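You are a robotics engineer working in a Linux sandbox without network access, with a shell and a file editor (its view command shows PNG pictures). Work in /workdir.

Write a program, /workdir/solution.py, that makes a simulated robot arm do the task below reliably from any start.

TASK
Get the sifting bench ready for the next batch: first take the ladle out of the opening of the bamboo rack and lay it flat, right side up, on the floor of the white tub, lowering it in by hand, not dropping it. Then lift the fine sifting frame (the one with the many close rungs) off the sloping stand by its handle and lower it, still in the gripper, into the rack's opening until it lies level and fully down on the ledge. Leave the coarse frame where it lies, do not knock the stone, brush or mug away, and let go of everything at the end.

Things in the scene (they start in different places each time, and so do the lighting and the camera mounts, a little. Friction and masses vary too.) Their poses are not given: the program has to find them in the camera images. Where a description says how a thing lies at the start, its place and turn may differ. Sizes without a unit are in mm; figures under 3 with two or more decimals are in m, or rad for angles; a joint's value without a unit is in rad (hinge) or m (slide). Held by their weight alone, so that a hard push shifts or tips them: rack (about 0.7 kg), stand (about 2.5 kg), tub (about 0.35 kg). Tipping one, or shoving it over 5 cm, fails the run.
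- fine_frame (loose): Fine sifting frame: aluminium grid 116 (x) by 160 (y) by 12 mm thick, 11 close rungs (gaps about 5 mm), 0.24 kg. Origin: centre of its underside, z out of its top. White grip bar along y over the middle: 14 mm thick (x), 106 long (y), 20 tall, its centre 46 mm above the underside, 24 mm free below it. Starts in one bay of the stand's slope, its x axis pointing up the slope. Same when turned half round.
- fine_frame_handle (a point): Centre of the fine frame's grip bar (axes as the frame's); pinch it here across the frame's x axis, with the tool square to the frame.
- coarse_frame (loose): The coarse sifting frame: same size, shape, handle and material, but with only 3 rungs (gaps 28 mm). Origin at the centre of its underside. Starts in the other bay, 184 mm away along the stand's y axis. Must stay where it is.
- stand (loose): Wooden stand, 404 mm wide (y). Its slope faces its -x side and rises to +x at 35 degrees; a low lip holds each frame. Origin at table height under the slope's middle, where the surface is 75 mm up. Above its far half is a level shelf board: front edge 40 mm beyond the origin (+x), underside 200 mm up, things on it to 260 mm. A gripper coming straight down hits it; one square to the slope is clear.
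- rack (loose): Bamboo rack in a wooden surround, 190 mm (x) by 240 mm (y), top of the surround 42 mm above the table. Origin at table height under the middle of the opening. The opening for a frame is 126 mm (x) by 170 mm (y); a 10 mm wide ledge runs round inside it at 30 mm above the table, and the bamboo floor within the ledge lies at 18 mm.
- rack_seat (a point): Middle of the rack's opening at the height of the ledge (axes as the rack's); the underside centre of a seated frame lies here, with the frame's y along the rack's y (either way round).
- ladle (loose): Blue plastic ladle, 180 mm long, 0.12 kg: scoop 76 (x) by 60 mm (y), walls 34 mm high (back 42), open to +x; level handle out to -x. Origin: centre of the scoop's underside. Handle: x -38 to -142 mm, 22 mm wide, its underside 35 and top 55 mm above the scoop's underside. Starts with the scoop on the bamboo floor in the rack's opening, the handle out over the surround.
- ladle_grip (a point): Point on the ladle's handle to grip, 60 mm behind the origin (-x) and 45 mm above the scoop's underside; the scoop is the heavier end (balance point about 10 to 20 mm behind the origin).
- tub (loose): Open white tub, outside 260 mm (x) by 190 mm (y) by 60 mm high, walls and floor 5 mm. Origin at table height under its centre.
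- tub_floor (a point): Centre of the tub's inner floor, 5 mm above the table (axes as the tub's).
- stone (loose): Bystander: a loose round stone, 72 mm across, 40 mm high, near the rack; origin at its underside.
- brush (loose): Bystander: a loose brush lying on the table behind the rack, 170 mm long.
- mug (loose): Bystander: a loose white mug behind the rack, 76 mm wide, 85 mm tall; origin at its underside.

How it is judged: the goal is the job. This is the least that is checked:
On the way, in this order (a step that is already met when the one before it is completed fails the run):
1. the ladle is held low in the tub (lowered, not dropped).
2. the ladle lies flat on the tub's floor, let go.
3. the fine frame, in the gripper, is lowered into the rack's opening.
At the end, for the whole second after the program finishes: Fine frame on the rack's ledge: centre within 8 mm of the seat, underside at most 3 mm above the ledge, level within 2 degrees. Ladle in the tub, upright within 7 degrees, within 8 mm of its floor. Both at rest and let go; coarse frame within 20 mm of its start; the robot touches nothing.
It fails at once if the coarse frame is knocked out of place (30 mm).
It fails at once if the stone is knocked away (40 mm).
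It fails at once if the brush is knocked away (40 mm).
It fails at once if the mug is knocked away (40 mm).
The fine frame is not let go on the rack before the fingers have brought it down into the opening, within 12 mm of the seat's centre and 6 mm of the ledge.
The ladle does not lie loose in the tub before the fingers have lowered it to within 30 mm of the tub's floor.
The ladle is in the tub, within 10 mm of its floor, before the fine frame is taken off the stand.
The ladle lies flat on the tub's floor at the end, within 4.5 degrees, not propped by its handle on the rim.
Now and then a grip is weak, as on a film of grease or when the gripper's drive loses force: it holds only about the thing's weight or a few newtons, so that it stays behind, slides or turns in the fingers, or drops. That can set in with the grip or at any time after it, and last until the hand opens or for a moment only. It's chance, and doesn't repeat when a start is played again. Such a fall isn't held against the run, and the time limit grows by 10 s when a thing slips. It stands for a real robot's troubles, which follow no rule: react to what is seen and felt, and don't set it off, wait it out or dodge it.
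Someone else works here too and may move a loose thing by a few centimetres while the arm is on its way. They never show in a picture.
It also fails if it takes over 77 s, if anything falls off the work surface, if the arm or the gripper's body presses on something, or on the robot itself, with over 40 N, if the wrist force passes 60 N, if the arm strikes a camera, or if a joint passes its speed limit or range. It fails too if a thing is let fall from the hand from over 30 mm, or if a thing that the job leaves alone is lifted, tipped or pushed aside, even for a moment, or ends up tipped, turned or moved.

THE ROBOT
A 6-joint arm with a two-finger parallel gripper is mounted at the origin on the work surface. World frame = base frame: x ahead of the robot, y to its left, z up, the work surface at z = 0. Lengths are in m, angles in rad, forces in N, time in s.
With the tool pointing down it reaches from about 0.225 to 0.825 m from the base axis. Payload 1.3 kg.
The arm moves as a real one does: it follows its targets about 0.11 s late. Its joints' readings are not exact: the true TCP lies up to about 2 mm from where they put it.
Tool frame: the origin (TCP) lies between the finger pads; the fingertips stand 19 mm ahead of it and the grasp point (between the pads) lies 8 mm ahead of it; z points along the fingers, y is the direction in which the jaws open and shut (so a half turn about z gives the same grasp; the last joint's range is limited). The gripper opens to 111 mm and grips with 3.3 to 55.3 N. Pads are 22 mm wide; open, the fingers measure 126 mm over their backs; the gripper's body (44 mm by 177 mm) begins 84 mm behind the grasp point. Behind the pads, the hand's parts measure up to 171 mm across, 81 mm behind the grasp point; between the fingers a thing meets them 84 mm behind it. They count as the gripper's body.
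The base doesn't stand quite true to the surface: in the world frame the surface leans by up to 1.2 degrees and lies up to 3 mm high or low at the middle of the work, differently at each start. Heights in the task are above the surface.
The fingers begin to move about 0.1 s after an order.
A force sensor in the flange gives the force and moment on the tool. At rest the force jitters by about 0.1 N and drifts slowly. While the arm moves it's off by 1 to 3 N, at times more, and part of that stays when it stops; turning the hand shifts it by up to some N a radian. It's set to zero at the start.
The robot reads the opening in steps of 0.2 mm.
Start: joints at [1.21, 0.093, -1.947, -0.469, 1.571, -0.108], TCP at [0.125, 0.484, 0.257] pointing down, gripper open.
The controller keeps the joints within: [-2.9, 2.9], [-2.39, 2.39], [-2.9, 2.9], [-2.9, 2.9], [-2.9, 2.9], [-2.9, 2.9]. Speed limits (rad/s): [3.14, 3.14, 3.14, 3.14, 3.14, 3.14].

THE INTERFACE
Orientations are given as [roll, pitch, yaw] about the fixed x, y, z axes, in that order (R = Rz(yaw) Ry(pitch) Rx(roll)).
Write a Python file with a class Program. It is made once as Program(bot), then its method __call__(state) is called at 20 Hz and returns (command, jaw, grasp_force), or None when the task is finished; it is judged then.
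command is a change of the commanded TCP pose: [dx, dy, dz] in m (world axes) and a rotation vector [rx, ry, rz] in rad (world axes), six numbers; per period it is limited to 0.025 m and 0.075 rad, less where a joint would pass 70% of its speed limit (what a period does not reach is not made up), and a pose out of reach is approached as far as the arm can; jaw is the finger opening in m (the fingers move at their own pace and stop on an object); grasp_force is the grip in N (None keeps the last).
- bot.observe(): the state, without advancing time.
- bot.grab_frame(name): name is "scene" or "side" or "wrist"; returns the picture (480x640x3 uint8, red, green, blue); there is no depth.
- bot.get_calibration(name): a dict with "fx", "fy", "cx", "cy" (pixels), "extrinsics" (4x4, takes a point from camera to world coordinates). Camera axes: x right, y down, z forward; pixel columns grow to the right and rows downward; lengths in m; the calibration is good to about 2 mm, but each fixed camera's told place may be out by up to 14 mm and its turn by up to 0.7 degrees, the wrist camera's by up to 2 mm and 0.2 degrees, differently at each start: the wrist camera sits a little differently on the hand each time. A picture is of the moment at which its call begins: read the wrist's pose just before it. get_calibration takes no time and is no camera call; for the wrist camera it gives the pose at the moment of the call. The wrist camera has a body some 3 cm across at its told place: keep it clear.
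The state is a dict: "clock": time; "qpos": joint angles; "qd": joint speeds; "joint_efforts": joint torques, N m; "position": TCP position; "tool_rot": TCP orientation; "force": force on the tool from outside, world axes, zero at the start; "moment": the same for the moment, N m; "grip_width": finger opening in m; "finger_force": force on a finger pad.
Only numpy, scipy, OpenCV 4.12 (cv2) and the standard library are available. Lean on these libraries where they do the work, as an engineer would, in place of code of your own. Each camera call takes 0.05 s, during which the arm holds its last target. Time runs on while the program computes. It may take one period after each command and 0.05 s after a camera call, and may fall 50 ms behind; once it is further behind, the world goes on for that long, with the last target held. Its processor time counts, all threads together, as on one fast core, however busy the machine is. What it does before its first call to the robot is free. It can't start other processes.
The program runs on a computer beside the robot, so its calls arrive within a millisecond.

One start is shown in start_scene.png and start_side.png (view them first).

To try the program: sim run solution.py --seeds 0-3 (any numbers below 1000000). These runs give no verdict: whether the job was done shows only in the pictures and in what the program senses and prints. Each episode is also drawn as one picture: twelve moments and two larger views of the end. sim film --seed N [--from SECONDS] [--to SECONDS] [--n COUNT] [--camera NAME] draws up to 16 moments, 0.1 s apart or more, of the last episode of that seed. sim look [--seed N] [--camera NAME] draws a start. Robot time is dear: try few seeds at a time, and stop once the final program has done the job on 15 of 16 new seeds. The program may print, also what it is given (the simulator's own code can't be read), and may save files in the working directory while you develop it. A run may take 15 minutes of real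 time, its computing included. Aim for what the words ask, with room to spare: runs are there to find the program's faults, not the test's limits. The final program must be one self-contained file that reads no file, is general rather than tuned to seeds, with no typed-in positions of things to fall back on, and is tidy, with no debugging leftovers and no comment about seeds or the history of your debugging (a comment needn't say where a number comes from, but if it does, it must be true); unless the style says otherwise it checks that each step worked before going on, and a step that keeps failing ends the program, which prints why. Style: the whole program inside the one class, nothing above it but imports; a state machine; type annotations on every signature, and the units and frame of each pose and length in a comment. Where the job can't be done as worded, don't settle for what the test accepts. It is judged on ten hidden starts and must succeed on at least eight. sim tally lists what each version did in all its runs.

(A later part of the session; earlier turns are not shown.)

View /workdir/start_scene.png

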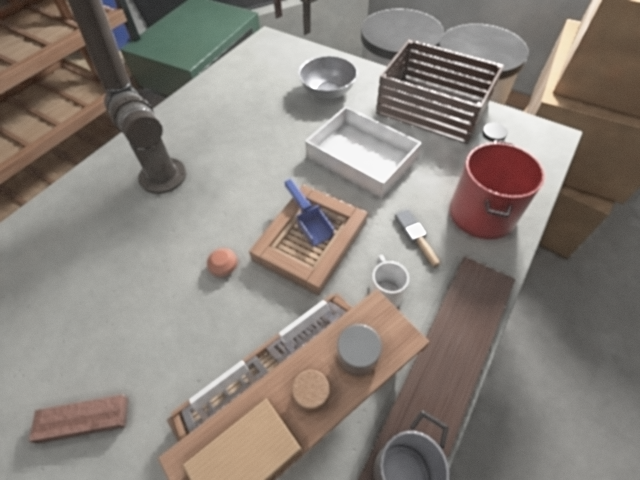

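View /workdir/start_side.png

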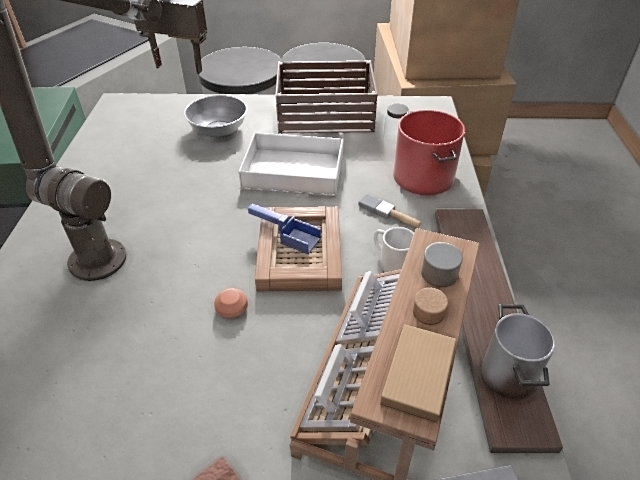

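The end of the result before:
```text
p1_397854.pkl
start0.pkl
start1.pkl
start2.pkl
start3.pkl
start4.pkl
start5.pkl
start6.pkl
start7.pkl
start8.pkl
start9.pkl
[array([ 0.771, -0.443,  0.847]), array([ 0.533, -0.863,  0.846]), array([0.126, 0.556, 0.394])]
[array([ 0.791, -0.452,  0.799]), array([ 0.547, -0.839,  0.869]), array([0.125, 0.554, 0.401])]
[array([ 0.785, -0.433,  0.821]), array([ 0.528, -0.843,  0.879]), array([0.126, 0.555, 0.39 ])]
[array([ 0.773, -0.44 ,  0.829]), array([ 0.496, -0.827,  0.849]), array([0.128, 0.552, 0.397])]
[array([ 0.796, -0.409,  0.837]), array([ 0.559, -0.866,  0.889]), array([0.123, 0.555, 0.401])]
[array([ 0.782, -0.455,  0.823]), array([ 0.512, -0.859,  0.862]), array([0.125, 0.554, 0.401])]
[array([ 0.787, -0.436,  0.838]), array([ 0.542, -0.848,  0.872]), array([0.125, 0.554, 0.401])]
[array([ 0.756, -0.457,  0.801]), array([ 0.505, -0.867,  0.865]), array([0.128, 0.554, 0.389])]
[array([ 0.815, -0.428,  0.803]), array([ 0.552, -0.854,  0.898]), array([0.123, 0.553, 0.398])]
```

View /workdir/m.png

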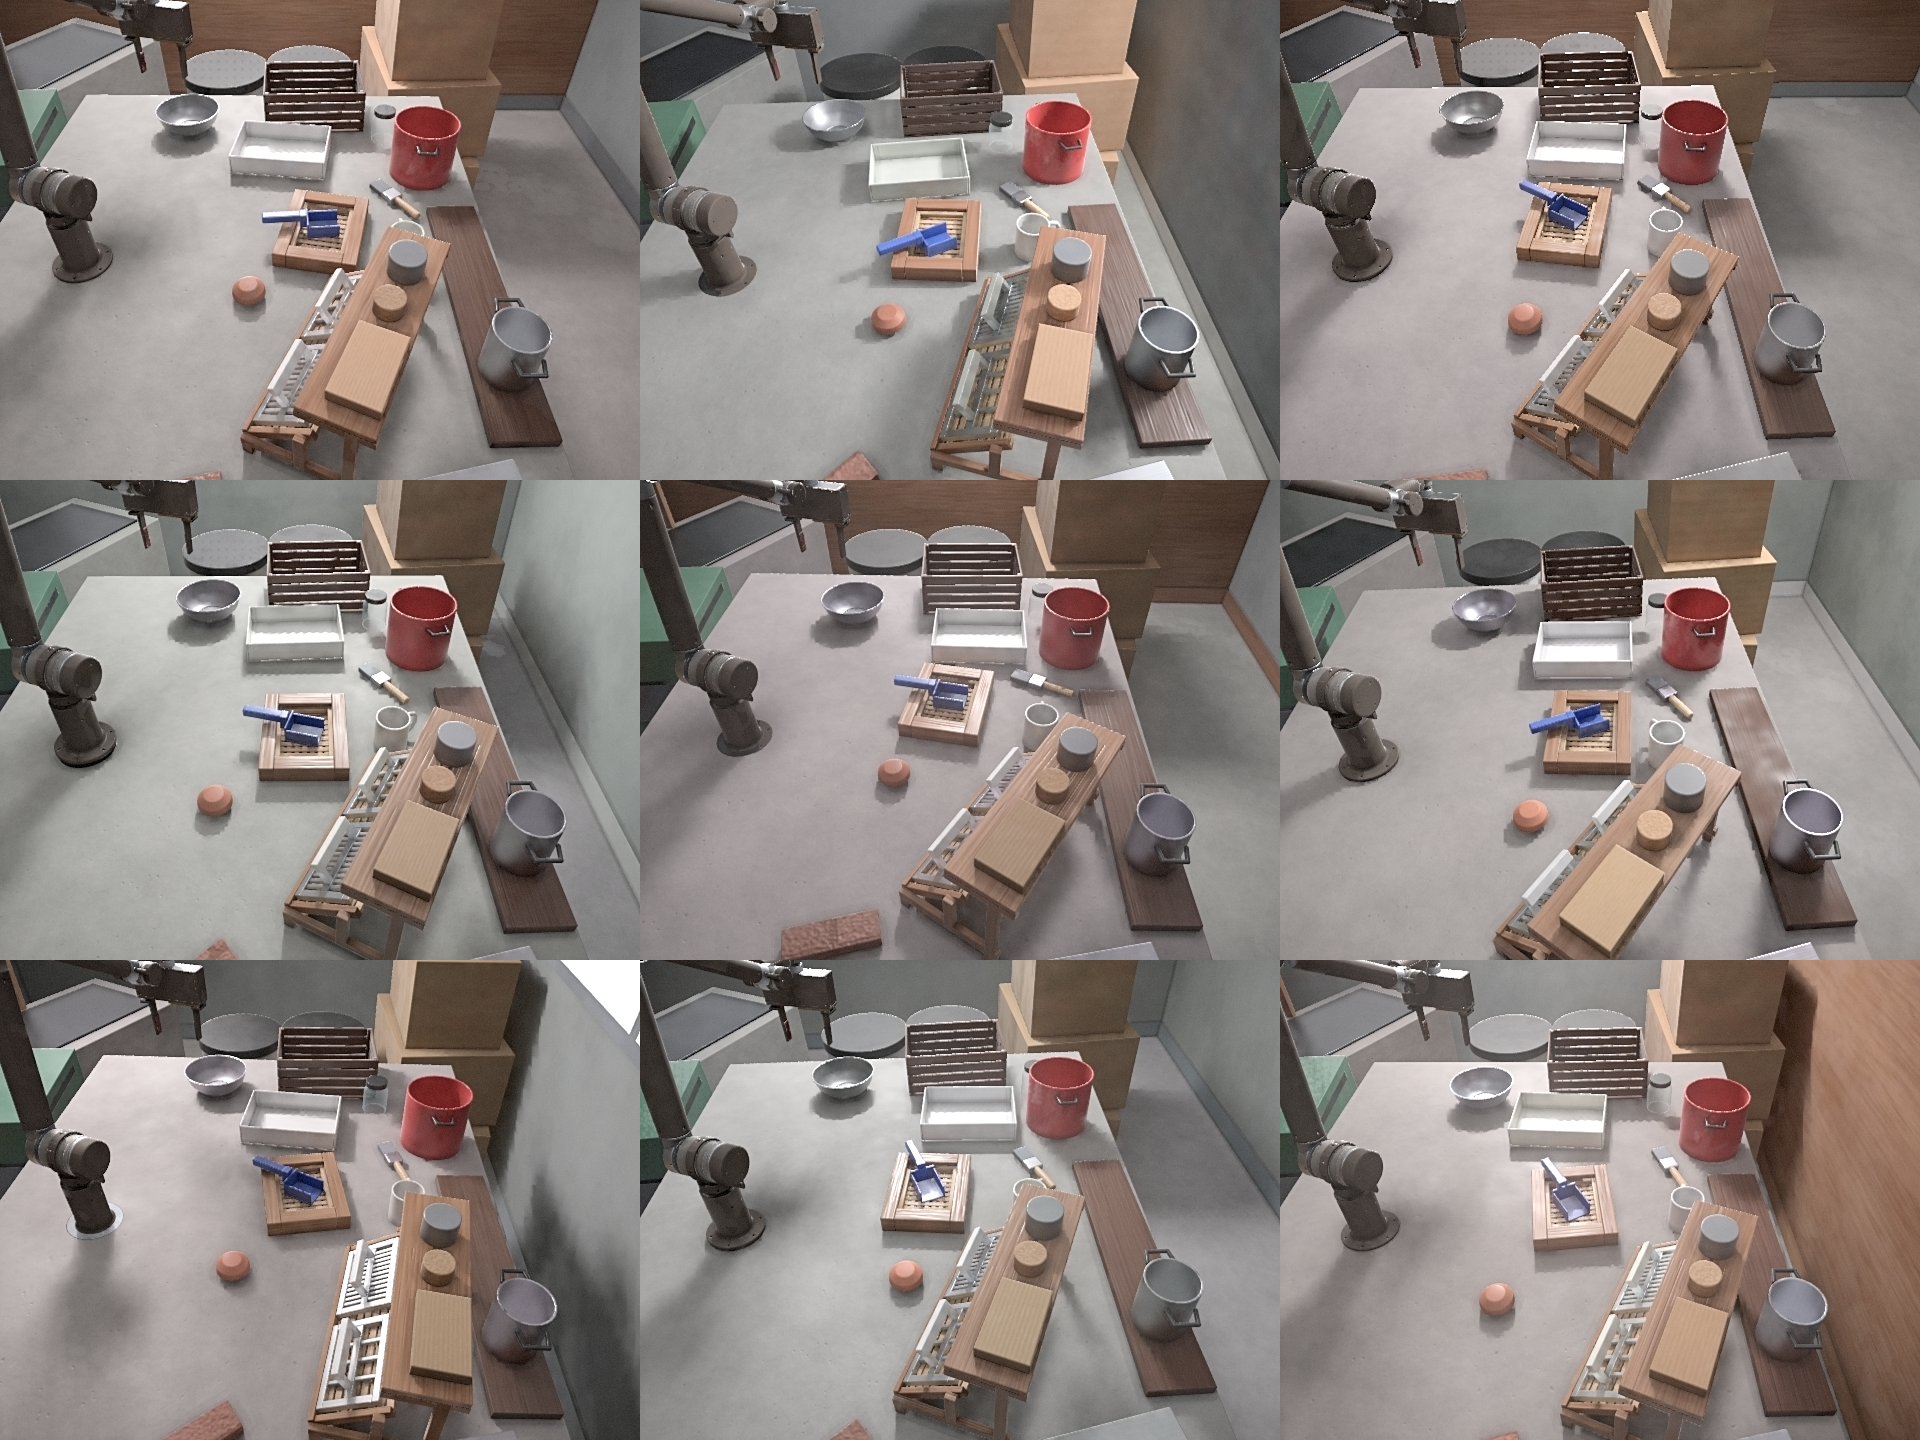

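```bash
cd /workdir; cat > dev/meas.py <<'E'
import pickle,cv2,numpy as np
np.set_printoptions(precision=4,suppress=True,linewidth=170)
log,shots=pickle.load(open('data/p1_397854.pkl','rb'))
W={s[0]:s for s in shots if s[1]=='wrist'}
def ray(s,u,v):
    c=s[3];E=c['extrinsics'];d=E[:3,:3]@[(u-c['cx'])/c['fx'],(v-c['cy'])/c['fy'],1];return E[:3,3],d/np.linalg.norm(d)
def tri(*obs):
    A=0;b=0
    for s,u,v in obs:
        o,d=ray(s,u,v);M=np.eye(3)-np.outer(d,d);A=A+M;b=b+M@o
    return np.linalg.solve(A,b)
def onz(s,u,v,z):
    o,d=ray(s,u,v);return o+d*(z-o[2])/d[2]
a,b,c=W['stand'],W['stand2'],W['stand3']
print('frame corner',tri((a,197,16),(b,167,125)),tri((a,340,32),(b,345,144)))
print('frame corner2',tri((a,186,243),(c,130,124)),tri((a,317,257),(c,317,144)))
print('bar',tri((a,260,41),(b,241,176)))
for i in range(10):
    S=pickle.load(open(f'data/start{i}.pkl','rb'))
    if i==0:
        sc,sd=S[0],S[1]
        print('shelf',tri((sc,140,427),(sd,294,411)),tri((sc,358,279),(sd,411,229)),tri((sc,399,331),(sd,450,243)))
        print(onz(sd,294,411,.21),onz(sd,411,229,.21),onz(sd,450,243,.21),onz(sd,374,443,.21))
        print(onz(sc,140,427,.21),onz(sc,358,279,.21),onz(sc,399,331,.21))
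E
python3 dev/meas.py; python3 -c "
import pickle,cv2,numpy as np
S=[pickle.load(open(f'data/start{i}.pkl','rb')) for i in (0,6)]
z=lambda im,x,y,W,H,k:cv2.resize(im[y:y+H,x:x+W,::-1],None,fx=k,fy=k,interpolation=cv2.INTER_CUBIC)
cv2.imwrite('m.png',np.hstack([z(s[1][4],220,200,260,280,3.5) for s in S]))"
```

View /workdir/m.png

```text
frame corner [ 0.5647 -0.1031  0.0567] [ 0.6481 -0.1412  0.1238]
frame corner2 [ 0.4908 -0.2705  0.0518] [ 0.5755 -0.3094  0.1197]
bar [ 0.5748 -0.1375  0.1241]
shelf [ 0.4944 -0.4883  0.2046] [ 0.6833 -0.1368  0.2342] [ 0.7671 -0.1651  0.209 ]
[ 0.4977 -0.4939  0.21  ] [ 0.7019 -0.1271  0.21  ] [ 0.7666 -0.1661  0.21  ] [ 0.6    -0.5391  0.21  ]
[ 0.4933 -0.4863  0.21  ] [ 0.6639 -0.1107  0.21  ] [ 0.7673 -0.1657  0.21  ]
```

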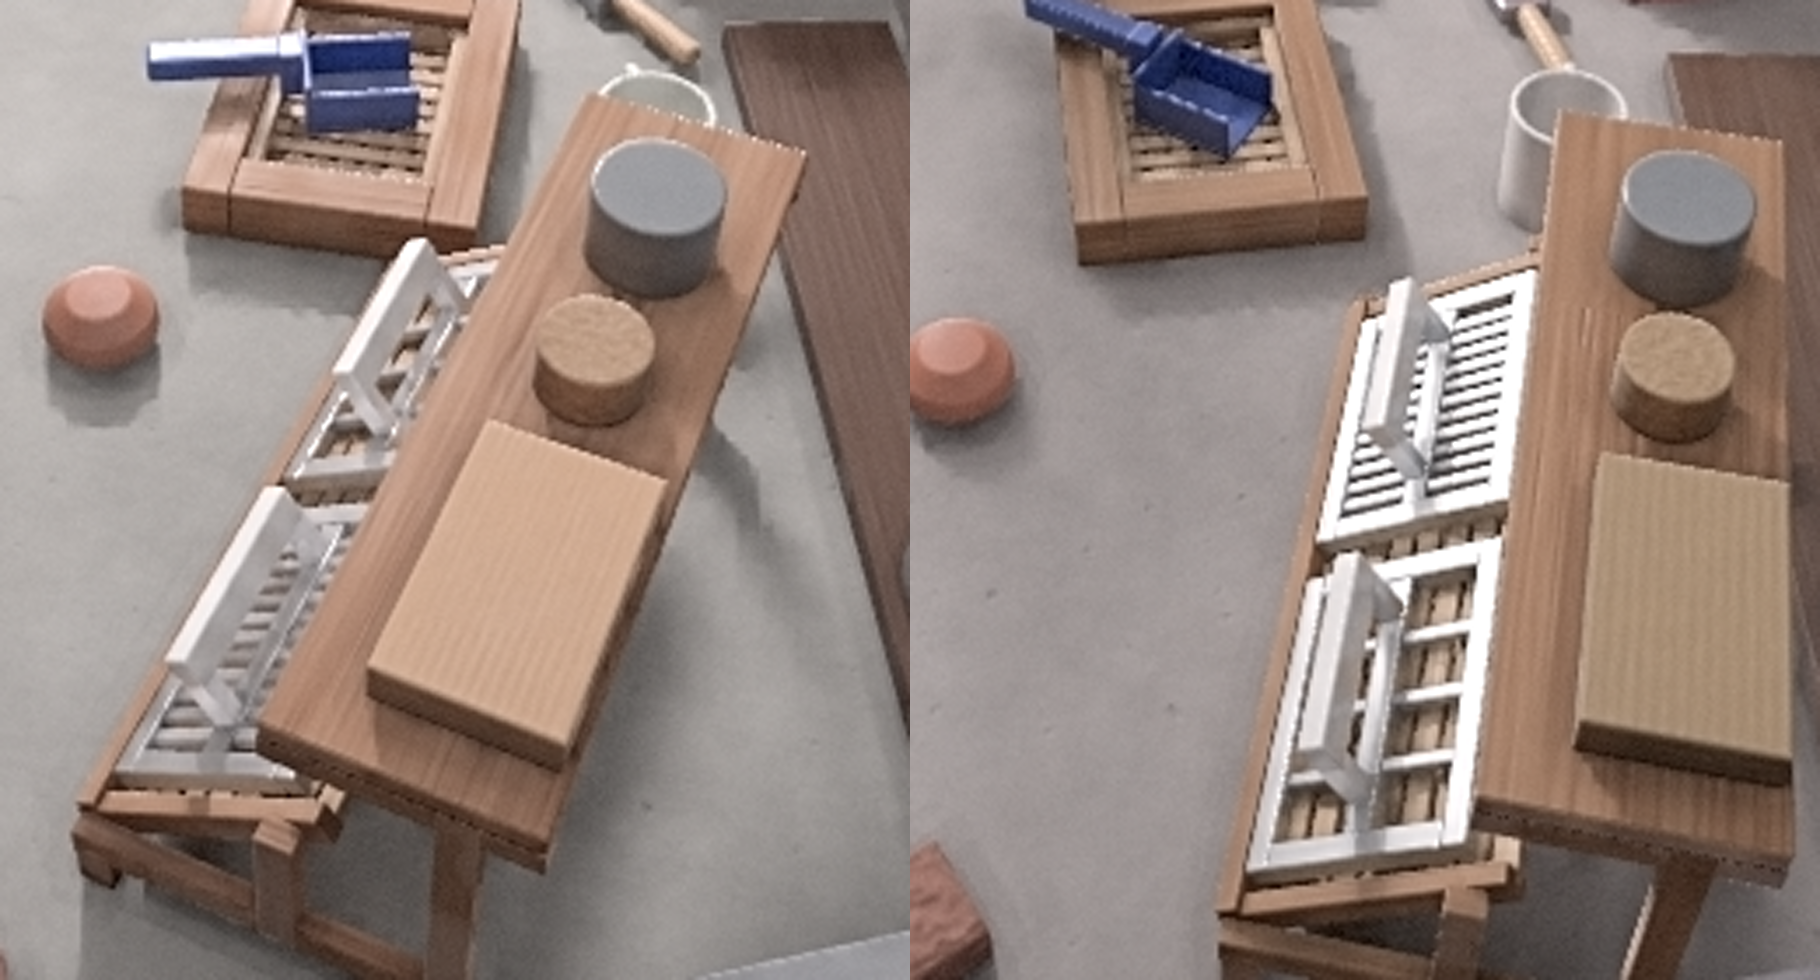

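```bash
cd /workdir; cat > dev/vis.py <<'E'
import itertools
from typing import Any, Generator, Optional, Sequence

import cv2
import numpy as np
from scipy.spatial.transform import Rotation


class Program:
    SLOPE = np.radians(35.0)

    class Shape:
        """A thing modelled as a union of boxes, with sample points on its sharp edges.

        All lengths are in m, in the thing's own frame.
        """

        def __init__(self, boxes: list, step: float, colour: str, spots: Sequence) -> None:
            """boxes: (4x4 box-to-thing pose, low corner, high corner); spots: points of the colour."""
            self.colour = colour
            self.spots = np.array(spots, float)
            self.axes = np.array([pose[:3, :3] for pose, _, _ in boxes])
            self.centres = np.array([pose[:3, :3] @ (lo + hi) / 2 + pose[:3, 3] for pose, lo, hi in boxes])
            self.halves = np.array([(hi - lo) / 2 for _, lo, hi in boxes])
            signs = np.array(list(itertools.product((-1, 1), repeat=3)))
            self.corners = self.centres[:, None] + np.einsum("bij,bkj->bki", self.axes, signs * self.halves[:, None])
            rows = []
            for axes, centre, half in zip(self.axes, self.centres, self.halves):
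                for i, a, b in itertools.product(range(3), (-1, 1), (-1, 1)):
                    j, k = (i + 1) % 3, (i + 2) % 3
                    count = int(round(2 * half[i] / step))
                    first, second = a * axes[:, j], b * axes[:, k]
                    for along in (np.arange(count) + 0.5 - count / 2) * 2 * half[i] / max(count, 1):
                        point = centre + along * axes[:, i] + half[j] * first + half[k] * second
                        rows.append((point, axes[:, i], first, second))
            points, tangents, first, second = np.array(rows).transpose(1, 0, 2)
            buried = np.zeros(len(points), bool)
            for side in (first + second, first - second, second - first):
                local = np.einsum("bji,bnj->bni", self.axes, points + 3e-4 * side - self.centres[:, None])
                buried |= (np.abs(local) < self.halves[:, None]).all(2).any(0)
            self.points, self.tangents, self.outward = points[~buried], tangents[~buried], (first + second)[~buried]

        def visible(self, eye: np.ndarray) -> np.ndarray:
            """Indices of the edge points seen from eye; of a blue thing, only those on its outline."""
            outline = self.colour == "blue"
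            rays = (self.points + (1e-3 if outline else 3e-4) * self.outward - eye).astype(np.float32)
            enter, leave = -np.inf, np.inf
            for i in range(3):
                axis = self.axes[:, :, i].astype(np.float32)
                offset = ((self.centres - eye) * axis).sum(1, keepdims=True).astype(np.float32)
                inverse = 1 / (axis @ rays.T + np.float32(1e-9))
                middle, spread = offset * inverse, self.halves[:, i, None].astype(np.float32) * np.abs(inverse)
                enter, leave = np.maximum(enter, middle - spread), np.minimum(leave, middle + spread)
            return np.flatnonzero(~((enter < leave) & (enter < (np.inf if outline else 1))).any(0))

    class View:
        """A picture with the pose of its camera (m, world frame) and the image features drawn from it."""

        def __init__(self, image: np.ndarray, calibration: dict) -> None:
            self.focal = np.array([calibration["fx"], calibration["fy"]])  # pixels
            self.centre = np.array([calibration["cx"], calibration["cy"]])  # pixels
            pose = np.array(calibration["extrinsics"], float)
            self.axes, self.eye = pose[:3, :3], pose[:3, 3]
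            self.image = image
            self.rgb = cv2.GaussianBlur(image.astype(np.float32), (0, 0), 0.7)
            self.clear = np.ones(image.shape[:2], np.uint8)  # 0 where something stands in the way
            self.cache: dict = {}

        def project(self, points: np.ndarray) -> np.ndarray:
            """Pixels (column, row) of world points."""
            local = (points - self.eye) @ self.axes
            return local[..., :2] / np.maximum(local[..., 2:], 0.01) * self.focal + self.centre

        def ray(self, pixel: np.ndarray) -> np.ndarray:
            """Unit direction (world frame) through a pixel."""
            direction = self.axes @ np.append((pixel - self.centre) / self.focal, 1.0)
            return direction / np.linalg.norm(direction)

        def hide(self, corners: np.ndarray) -> None:
            """Ignore the part of the picture covered by these boxes (n x 8 x 3 world points)."""
            for box in self.project(corners).round().astype(np.int32):
                hull = cv2.convexHull(box)
                cv2.fillConvexPoly(self.clear, hull, 0)
                cv2.polylines(self.clear, [hull], True, 0, 9)

        def sees(self, pixels: np.ndarray) -> np.ndarray:
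            """Which of the pixels lie in the picture and are not hidden."""
            return self.sample(self.clear, pixels[None], cv2.INTER_NEAREST)[0] > 0

        @staticmethod
        def sample(image: np.ndarray, pixels: np.ndarray, method: int = cv2.INTER_LINEAR) -> np.ndarray:
            """Image values at an n x m x 2 array of pixels; zero outside the picture."""
            return cv2.remap(image, pixels.astype(np.float32), None, method)

        def colour(self, name: str) -> np.ndarray:
            """How much each pixel looks "blue", like "wood" or "white", from 0 to 1."""
            if name not in self.cache:
                red, green, blue = cv2.split(self.rgb)
                total = red + green + blue + 30
                if name == "blue":
                    value = ((blue - np.maximum(red, green)) / total - 0.03) / 0.14
                elif name == "wood":
                    value = np.minimum((red - blue) / total - 0.04, 2 * (green - blue) / total) / 0.06
                else:
                    value = (np.minimum(np.minimum(red, green), blue) / np.median(green[::8, ::8]) - 0.9) / 0.5
                self.cache[name] = np.clip(value, 0, 1)
            return self.cache[name]

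        def gradients(self, blue: bool) -> tuple:
            """Column and row gradients (grey levels per pixel) of the blueness, or of lightness and chroma."""
            if ("gradients", blue) not in self.cache:
                if blue:
                    features = 100 * self.colour("blue")
                else:
                    features = cv2.transform(self.rgb, np.array([[0.3, 0.4, 0.3], [1.2, 0, -1.2], [-0.6, 1.2, -0.6]]))
                self.cache["gradients", blue] = tuple(
                    cv2.Sobel(features, cv2.CV_32F, 1 - k, k, scale=0.125) for k in (0, 1))
            return self.cache["gradients", blue]

        def edge_maps(self, blue: bool, blur: float) -> np.ndarray:
            """Half-size maps of the nearness of an edge for each of 12 directions of its normal."""
            if ("edges", blue, blur) not in self.cache:
                gx, gy = (g.reshape(*self.clear.shape, -1) for g in self.gradients(blue))
                xx, xy, yy = (cv2.resize(np.einsum("ijk,ijk->ij", a, b), None, fx=0.5, fy=0.5,
                                         interpolation=cv2.INTER_AREA) for a, b in ((gx, gx), (gx, gy), (gy, gy)))
                size = np.sqrt(np.hypot(xx - yy, 2 * xy))
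                strength = size ** 2 / (size ** 2 + 25)
                cosine, sine = (xx - yy) / (size ** 2 + 1e-6), 2 * xy / (size ** 2 + 1e-6)
                hidden = self.clear[::2, ::2] == 0
                maps = []
                for angle in np.arange(12) * np.pi / 6:
                    match = strength * np.maximum(cosine * float(np.cos(angle)) + sine * float(np.sin(angle)) - 0.6, 0) / 0.4
                    match[hidden] = 0
                    near = cv2.GaussianBlur(cv2.dilate(match, np.ones((3, 3), np.uint8)), (0, 0), blur)
                    near = np.sqrt(near) - 0.6 * np.sqrt(np.abs(cv2.blur(near, (25, 25))))
                    near[hidden] = 0.12
                    near[[0, -1]] = near[:, [0, -1]] = 0.08
                    maps.append(near)
                self.cache["edges", blue, blur] = np.array(maps)
            return self.cache["edges", blue, blur]

    # ------------------------------------------------------------------ geometry

    @staticmethod
    def pose(position: Sequence = (0, 0, 0), roll: float = 0.0, pitch: float = 0.0, yaw: float = 0.0) -> np.ndarray:
        """4x4 pose from a position (m) and angles (rad) about the fixed x, y, z axes."""
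        result = np.eye(4)
        result[:3, :3] = Rotation.from_euler("xyz", [roll, pitch, yaw]).as_matrix()
        result[:3, 3] = position
        return result

    @staticmethod
    def apply(pose: np.ndarray, points: Sequence) -> np.ndarray:
        """Points (m) taken from the pose's own frame to its parent frame."""
        return np.asarray(points) @ pose[:3, :3].T + pose[:3, 3]

    @staticmethod
    def difference(start: np.ndarray, end: np.ndarray) -> np.ndarray:
        """Shift (m) and rotation vector (rad) from start to end, in the axes of their parent frame."""
        return np.append(end[:3, 3] - start[:3, 3], cv2.Rodrigues(end[:3, :3] @ start[:3, :3].T)[0])

    @staticmethod
    def advance(pose: np.ndarray, change: np.ndarray) -> np.ndarray:
        """The pose after a shift (m) and rotation vector (rad) in the axes of its parent frame."""
        result = pose.copy()
        result[:3, :3] = cv2.Rodrigues(np.array(change[3:], float))[0] @ pose[:3, :3]
        result[:3, 3] += change[:3]
        return result

    def build_shapes(self) -> None:
        """Box models of the things, written in mm in each thing's own frame."""

        def box(x: Sequence, y: Sequence, z: Sequence, pose: np.ndarray = np.eye(4)) -> tuple:
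            low, high = np.sort(np.array([x, y, z]) / 1000).T
            return pose, low, high

        def ring(outer: Sequence, inner: Sequence, z: Sequence, pose: np.ndarray = np.eye(4)) -> list:
            return [part for s in (-1, 1) for part in (
                box((s * inner[0], s * outer[0]), (-outer[1], outer[1]), z, pose),
                box((-inner[0], inner[0]), (s * inner[1], s * outer[1]), z, pose))]

        def frame(rungs: int, pose: np.ndarray = np.eye(4)) -> list:
            parts = ring((58, 80), (46, 68), (0, 12), pose) + [box((-7, 7), (-53, 53), (36, 56), pose)]
            parts += [box((-7, 7), (-68, 68), (0, 12), pose)]
            parts += [box((-6, 6), (s * 43, s * 53), (12, 36), pose) for s in (-1, 1)]
            centres = (np.arange(rungs) - (rungs - 1) / 2) * 136 / (rungs + 1)
            return parts + [box((-46, 46), (y - 3, y + 3), (4, 10), pose) for y in centres]

        def spots(xs: Sequence, ys: Sequence, z: float) -> np.ndarray:
            return np.array([(x, y, z) for x in xs for y in ys]) / 1000

        ladle = [box((-38, 38), (-30, 30), (0, 3)), box((-38, -35), (-30, 30), (3, 42)),
                 box((-142, -38), (-11, 11), (35, 55))] + [box((-35, 38), (s * 27, s * 30), (3, 34)) for s in (-1, 1)]
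        self.ladle_shape = self.Shape(ladle, 0.005, "blue",
                                      np.vstack([spots((-20, 20), (-15, 15), 3), spots((-130, -100, -70), (0,), 50)]))
        tub = ring((130, 95), (125, 90), (0, 60)) + [box((-125, 125), (-90, 90), (0, 5))]
        self.tub_shape = self.Shape(tub, 0.010, "white", spots((-100, -35, 35, 100), (-65, 0, 65), 30))
        rack = ring((95, 120), (63, 85), (0, 42)) + ring((63, 85), (53, 75), (0, 30))
        self.rack_shape = self.Shape(rack + [box((-53, 53), (-75, 75), (0, 18))], 0.008, "wood",
                                     np.vstack([spots((-79, 79), (-100, -35, 35, 100), 42), spots((-30, 30), (-102, 102), 42)]))
        self.fine_shape = self.Shape(frame(11), 0.008, "white", spots((0,), (-40, -20, 0, 20, 40), 56))
        self.coarse_shape = self.Shape(frame(3), 0.008, "white", self.fine_shape.spots)
        self.bays = [self.pose((0, y, 0.075), pitch=-self.SLOPE) for y in (-0.092, 0.092)]  # stand frame
        slope = self.pose((0, 0, 0.075), pitch=-self.SLOPE)
        stand = [box((40, 158), (-206, 206), (200, 210)), box((-70, 76), (-196, 196), (-10, 0), slope),
                 box((-70, -58), (-196, 196), (0, 10), slope)] + frame(0, self.bays[0]) + frame(0, self.bays[1])
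        self.stand_shape = self.Shape(stand, 0.012, "wood", spots((55, 145), (-190, -110, -30, 50, 190), 210))

    # ------------------------------------------------------------------ vision

    def search(self, shape: Shape, view: View, turns: Sequence, places: np.ndarray, blur: float) -> list:
        """For each turn (3x3), the (score, pose) of the best of the places (n x 3; m, world frame)."""
        maps = view.edge_maps(shape.colour == "blue", blur)
        colour = view.colour(shape.colour)
        _, height, width = maps.shape
        middle = places.mean(0)
        origins = ((places - view.eye) @ view.axes).astype(np.float32)
        found = []
        for turn in turns:
            seen = shape.visible(turn.T @ (view.eye - middle))
            seen = seen[np.linspace(0, len(seen) - 1, min(len(seen), 110)).astype(int)]
            points = shape.points[seen] @ turn.T
            along = view.project(middle + points + 1e-3 * shape.tangents[seen] @ turn.T) - view.project(middle + points)
            layer = np.round(np.arctan2(along[:, 0], -along[:, 1]) * 12 / np.pi).astype(np.int32) % 12
            local = (np.vstack([points, shape.spots @ turn.T]) @ view.axes).astype(np.float32)
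            scale = 0.5 / np.maximum(origins[:, 2:] + local[:, 2], 0.01)
            column, row = (
                np.clip((origins[:, k, None] + local[:, k]) * scale * float(view.focal[k]) + float(view.centre[k] / 2 + 0.25),
                        0, size - 1).astype(np.int32) for k, size in enumerate((width, height)))
            n = len(seen)
            score = maps.ravel()[(layer * height + row[:, :n]) * width + column[:, :n]].mean(1)
            score += 0.2 * colour[2 * row[:, n:], 2 * column[:, n:]].mean(1)
            pose = np.eye(4)
            pose[:3, :3], pose[:3, 3] = turn, places[score.argmax()]
            found.append((float(score.max()), pose))
        return found

    def match_edges(self, shape: Shape, view: View, pose: np.ndarray, reach: int) -> tuple:
        """Look up to reach pixels across each visible model edge for an edge in the picture.

        Returns the offsets (pixels), their derivatives by the pose (world axes) and the edge strengths (0 to 1).
        """
        seen = shape.visible(pose[:3, :3].T @ (view.eye - pose[:3, 3]))
        seen = seen[view.sees(view.project(self.apply(pose, shape.points[seen])))] if len(seen) else seen
        if not len(seen):
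            return np.zeros(0), np.zeros((0, 6)), np.zeros(0)
        points = self.apply(pose, shape.points[seen])
        pixels = view.project(points)
        along = view.project(points + 1e-3 * shape.tangents[seen] @ pose[:3, :3].T) - pixels
        along /= np.linalg.norm(along, axis=1, keepdims=True) + 1e-9
        normal = along[:, ::-1] * (-1, 1)
        steps = np.arange(-reach - 1, reach + 2)
        probes = pixels[:, None] + steps[:, None] * normal[:, None]
        gx, gy = (view.sample(g, probes).reshape(len(seen), len(steps), -1) for g in view.gradients(shape.colour == "blue"))
        across, lengthwise = (np.linalg.norm(gx * d[:, :1, None] + gy * d[:, 1:, None], axis=2) for d in (normal, along))
        before, peak, after = across[:, :-2], across[:, 1:-1], across[:, 2:]
        size = np.maximum(peak - 1.5 * lengthwise[:, 1:-1], 0) * ((peak >= before) & (peak > after))
        strength = size / (size + 4)
        best = np.arange(len(seen)), (strength / (1 + (steps[1:-1] / reach) ** 2)).argmax(1)
        curvature = np.maximum(2 * peak[best] - before[best] - after[best], 1e-6)
        offset = steps[1:-1][best[1]] + np.clip(0.5 * (after[best] - before[best]) / curvature, -0.5, 0.5)
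        depth = (points - view.eye) @ view.axes[:, 2]
        by_shift = np.column_stack([normal * view.focal, -(normal * (pixels - view.centre)).sum(1)]) @ view.axes.T / depth[:, None]
        return offset, np.hstack([by_shift, np.cross(points - pose[:3, 3], by_shift)]), strength[best]

    def refine(self, shape: Shape, views: Sequence, pose: np.ndarray, slack: Sequence,
               reaches: Sequence = (8, 6, 4, 3, 2, 2)) -> tuple:
        """Gauss-Newton fit of the model's edges to the pictures; returns (score from 0 to 1, pose).

        slack: how far the pose may be off along (m) and about (rad) its own x, y, z axes.
        """
        start = pose
        to_own = np.kron(np.eye(2), pose[:3, :3].T) / np.array(slack)[:, None]
        prior = to_own.T @ to_own
        score = 0.0
        for reach in reaches:
            offset, slope, strength = (np.concatenate(part) for part in
                                       zip(*(self.match_edges(shape, view, pose, reach) for view in views)))
            if len(offset) < 30:
                return 0.0, pose
            drift, change = self.difference(start, pose), np.zeros(6)
            for _ in range(3):
                weight = 0.25 * strength / (1 + ((offset - slope @ change) / (0.4 * reach)) ** 2)
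                change = np.linalg.solve(slope.T * weight @ slope + prior, slope.T @ (weight * offset) - prior @ drift)
            pose = self.advance(pose, change)
            score = float(np.mean(strength * np.exp(-0.5 * ((offset - slope @ change) / 1.2) ** 2)))
        return score, pose

    def best_fit(self, shape: Shape, views: Sequence, candidates: list, slack: Sequence, count: int) -> tuple:
        """Refine the best of the (score, pose) candidates and return the best (score, pose)."""
        order = np.argsort([-score for score, _ in candidates])[:count]
        fits = [self.refine(shape, views, candidates[k][1], slack) for k in order]
        return fits[int(np.argmax([score for score, _ in fits]))]

    @staticmethod
    def grid(centre: np.ndarray, radius: float, step: float, axes: np.ndarray = np.eye(3)) -> np.ndarray:
        """Points (m, world frame) of a square grid round centre in the plane of the first two axes."""
        ticks = np.arange(-int(radius / step), int(radius / step) + 1) * step
        return centre + np.stack(np.meshgrid(ticks, ticks), -1).reshape(-1, 2) @ axes[:, :2].T
E
cat > dev/util.py <<'E'
import pickle,cv2,numpy as np,time,sys
cv2.setNumThreads(1)
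np.set_printoptions(precision=4,suppress=True,linewidth=170)
from scipy.spatial.transform import Rotation as Ro
def draw(P,im,view,shape,pose,col=(0,255,0),k=1):
    s=shape.visible(pose[:3,:3].T@(view.eye-pose[:3,3]))
    uv=view.project(P.apply(pose,shape.points[s]))
    ok=view.sees(uv)
    for (u,v),o in zip(uv,ok): cv2.circle(im,(int((u+.5)*k*16-8),int((v+.5)*k*16-8)),14 if k==1 else 20,col if o else (0,0,255),-1,cv2.LINE_AA,4)
def canvas(view,k=1): return cv2.resize(view.image[...,::-1],None,fx=k,fy=k,interpolation=cv2.INTER_CUBIC)
def fmt(T): return f"{(T[:3,3]*1000).round(1)} {Ro.from_matrix(T[:3,:3]).as_euler('xyz',degrees=True).round(1)}"
def mont(ims,n,name='m.png'):
    ims=list(ims)
    while len(ims)%n: ims.append(np.zeros_like(ims[0]))
    cv2.imwrite(name,np.vstack([np.hstack(ims[i:i+n]) for i in range(0,len(ims),n)]))
E
cat > dev/t1.py <<'E'
from util import *
from vis import Program
P=Program();P.build_shapes()
log,shots=pickle.load(open('data/p1_397854.pkl','rb'))
def V(s):
    v=P.View(s[4],s[3]); st=s[2]
    if s[1]=='wrist':
        v.clear[372:]=0
        T=P.pose(st['position'],*st['tool_rot']); w=st['grip_width']/2
        c=np.array([[[x,s_*y,z] for x in(-.012,.012) for y in (w,w+.009) for z in (-.07,.02)] for s_ in (-1,1)])
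        v.hide(P.apply(T,c))
    return v
W={s[0]:V(s) for s in shots if s[1]=='wrist'}
yaws=lambda a:[P.pose(yaw=y)[:3,:3] for y in np.radians(a)]
flat=(.03,.03,.005,.015,.015,.3); free=(.03,.03,.03,.2,.2,.3)
ims=[]
for tag in ('tub','rack','rack2','rack3'):
    v=W[tag]; im=canvas(v,1.5)
    todo=[('ladle',P.ladle_shape,[.52,.08,.018],range(0,360,8)),('rack',P.rack_shape,[.52,.08,0],range(-90,90,5))]
    if tag=='tub': todo=[('tub',P.tub_shape,[.44,.40,0],range(-90,90,5))]+todo
    for n,sh,c,a in todo:
        t=time.process_time()
        cand=P.search(sh,v,yaws(a),P.grid(np.array(c),.08,.006),1.5); t1=time.process_time()
        sc,T=P.best_fit(sh,[v],cand,flat,4); t2=time.process_time()
        s2,T2=P.refine(sh,[v],T,free)
        print(tag,n,round(max(c[0] for c in cand),2),round(sc,2),fmt(T),'|',round(s2,2),fmt(T2),round(t1-t,3),round(t2-t1,3))
        draw(P,im,v,sh,T,k=1.5)
        if n=='ladle': v.hide(P.apply(T,sh.corners)); v.cache={}
    ims.append(im)
mont(ims,2)
ims=[]
for tag in ('stand','stand2','stand3'):
    v=W[tag]; im=canvas(v,1.5)
    t=time.process_time()
    cand=P.search(P.stand_shape,v,yaws(range(-45,0,3)),P.grid(np.array([.55,-.28,0]),.07,.005),1.5)
    sc,T=P.best_fit(P.stand_shape,[v],cand,flat,4)
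    print(tag,sc,fmt(T),time.process_time()-t); draw(P,im,v,P.stand_shape,T,k=1.5); 
    if tag=='stand': ims.append(im)
    im=canvas(v,1.5)
    for b in P.bays:
        r=[P.refine(sh,[v],T@b,free) for sh in (P.fine_shape,P.coarse_shape)]
        for x in r: print('   ',round(x[0],2),fmt(x[1]))
        i=int(r[1][0]>r[0][0]); draw(P,im,v,(P.fine_shape,P.coarse_shape)[i],r[i][1],k=1.5)
    ims.append(im)
mont(ims,2,'m2.png')
E
OMP_NUM_THREADS=1 python3 dev/t1.py
```

View /workdir/m.png

View /workdir/m2.png

```text
tub tub 0.53 0.37 [428.1 422.4   3.8] [-0.5  0.  -5. ] | 0.36 [429.7 420.3   7.9] [-2.6  0.3 -4.9] 0.054 0.014
tub ladle 0.54 0.57 [541.8  89.2  18.3] [-0.3 -0.6  4.3] | 0.61 [542.1  88.   17.5] [-2.  -0.9  4.9] 0.044 0.01
tub rack 0.47 0.58 [543.1  82.6   0.8] [ -0.   -0.3 -11.1] | 0.58 [543.3  82.3   0.6] [ -0.2  -0.7 -11. ] 0.047 0.014
rack ladle 0.61 0.49 [540.8  96.5  17. ] [ 0.3 -0.2  4.3] | 0.53 [541.7  98.4   8. ] [ 4.  -3.5  3.4] 0.043 0.01
rack rack 0.64 0.63 [542.5  86.5   1.5] [  0.2   0.4 -11.1] | 0.63 [542.4  86.5   1.5] [  0.3   0.9 -11. ] 0.048 0.015
rack2 ladle 0.52 0.37 [541.8  93.6  19.8] [ 0.2 -0.2  5.9] | 0.49 [542.9  99.3  12.8] [ 6.  -1.4  4. ] 0.044 0.01
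rack2 rack 0.52 0.59 [543.4  86.3   2.3] [  0.8   0.1 -11.1] | 0.6 [543.4  86.3   2.2] [  1.    0.1 -11.1] 0.052 0.014
rack3 ladle 0.59 0.49 [547.9  95.6  11. ] [ 0.6 -0.2  5.1] | 0.51 [545.7  94.8  17.7] [ 2.7 -1.8  4. ] 0.048 0.011
rack3 rack 0.54 0.67 [546.4  86.5   2. ] [  0.4   0.1 -11.1] | 0.67 [546.3  86.6   2.2] [  0.6   0.3 -11.1] 0.051 0.015
stand 0.567412433091805 [ 542.8 -280.4    3.3] [  0.1   0.2 -24.6] 0.059406558999999914
    0.64 [ 505.2 -365.    76.1] [ -1.5 -34.1 -24.5]
    0.56 [ 504.9 -364.6   76.7] [ -0.9 -33.9 -24.3]
    0.46 [ 582.2 -197.3   76.1] [  1.1 -34.8 -24.4]
    0.69 [ 582.1 -197.2   76.3] [  0.8 -34.8 -24.5]
stand2 0.5055696110294855 [ 542.8 -280.6    3.5] [  0.4   0.3 -24.2] 0.05408485299999999
    0.0 [ 505.2 -365.    77.9] [  0.4 -34.7 -24.4]
    0.0 [ 505.2 -365.    77.9] [  0.4 -34.7 -24.4]
    0.42 [ 582.1 -197.7   77. ] [  0.7 -34.8 -24.7]
    0.65 [ 582.4 -197.7   76.7] [  0.8 -35.  -24.5]
stand3 0.5502805031356638 [ 543.2 -280.5    3.2] [  0.3   0.5 -24.3] 0.054069522000000036
    0.69 [ 506.1 -364.7   76.7] [  0.3 -33.9 -24.6]
    0.65 [ 506.2 -364.8   76.4] [  0.6 -33.8 -24.6]
    0.37 [ 583.2 -196.5   75.4] [  1.9 -33.4 -24.4]
    0.57 [ 583.4 -197.1   74.9] [  0.7 -34.  -24.4]
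```

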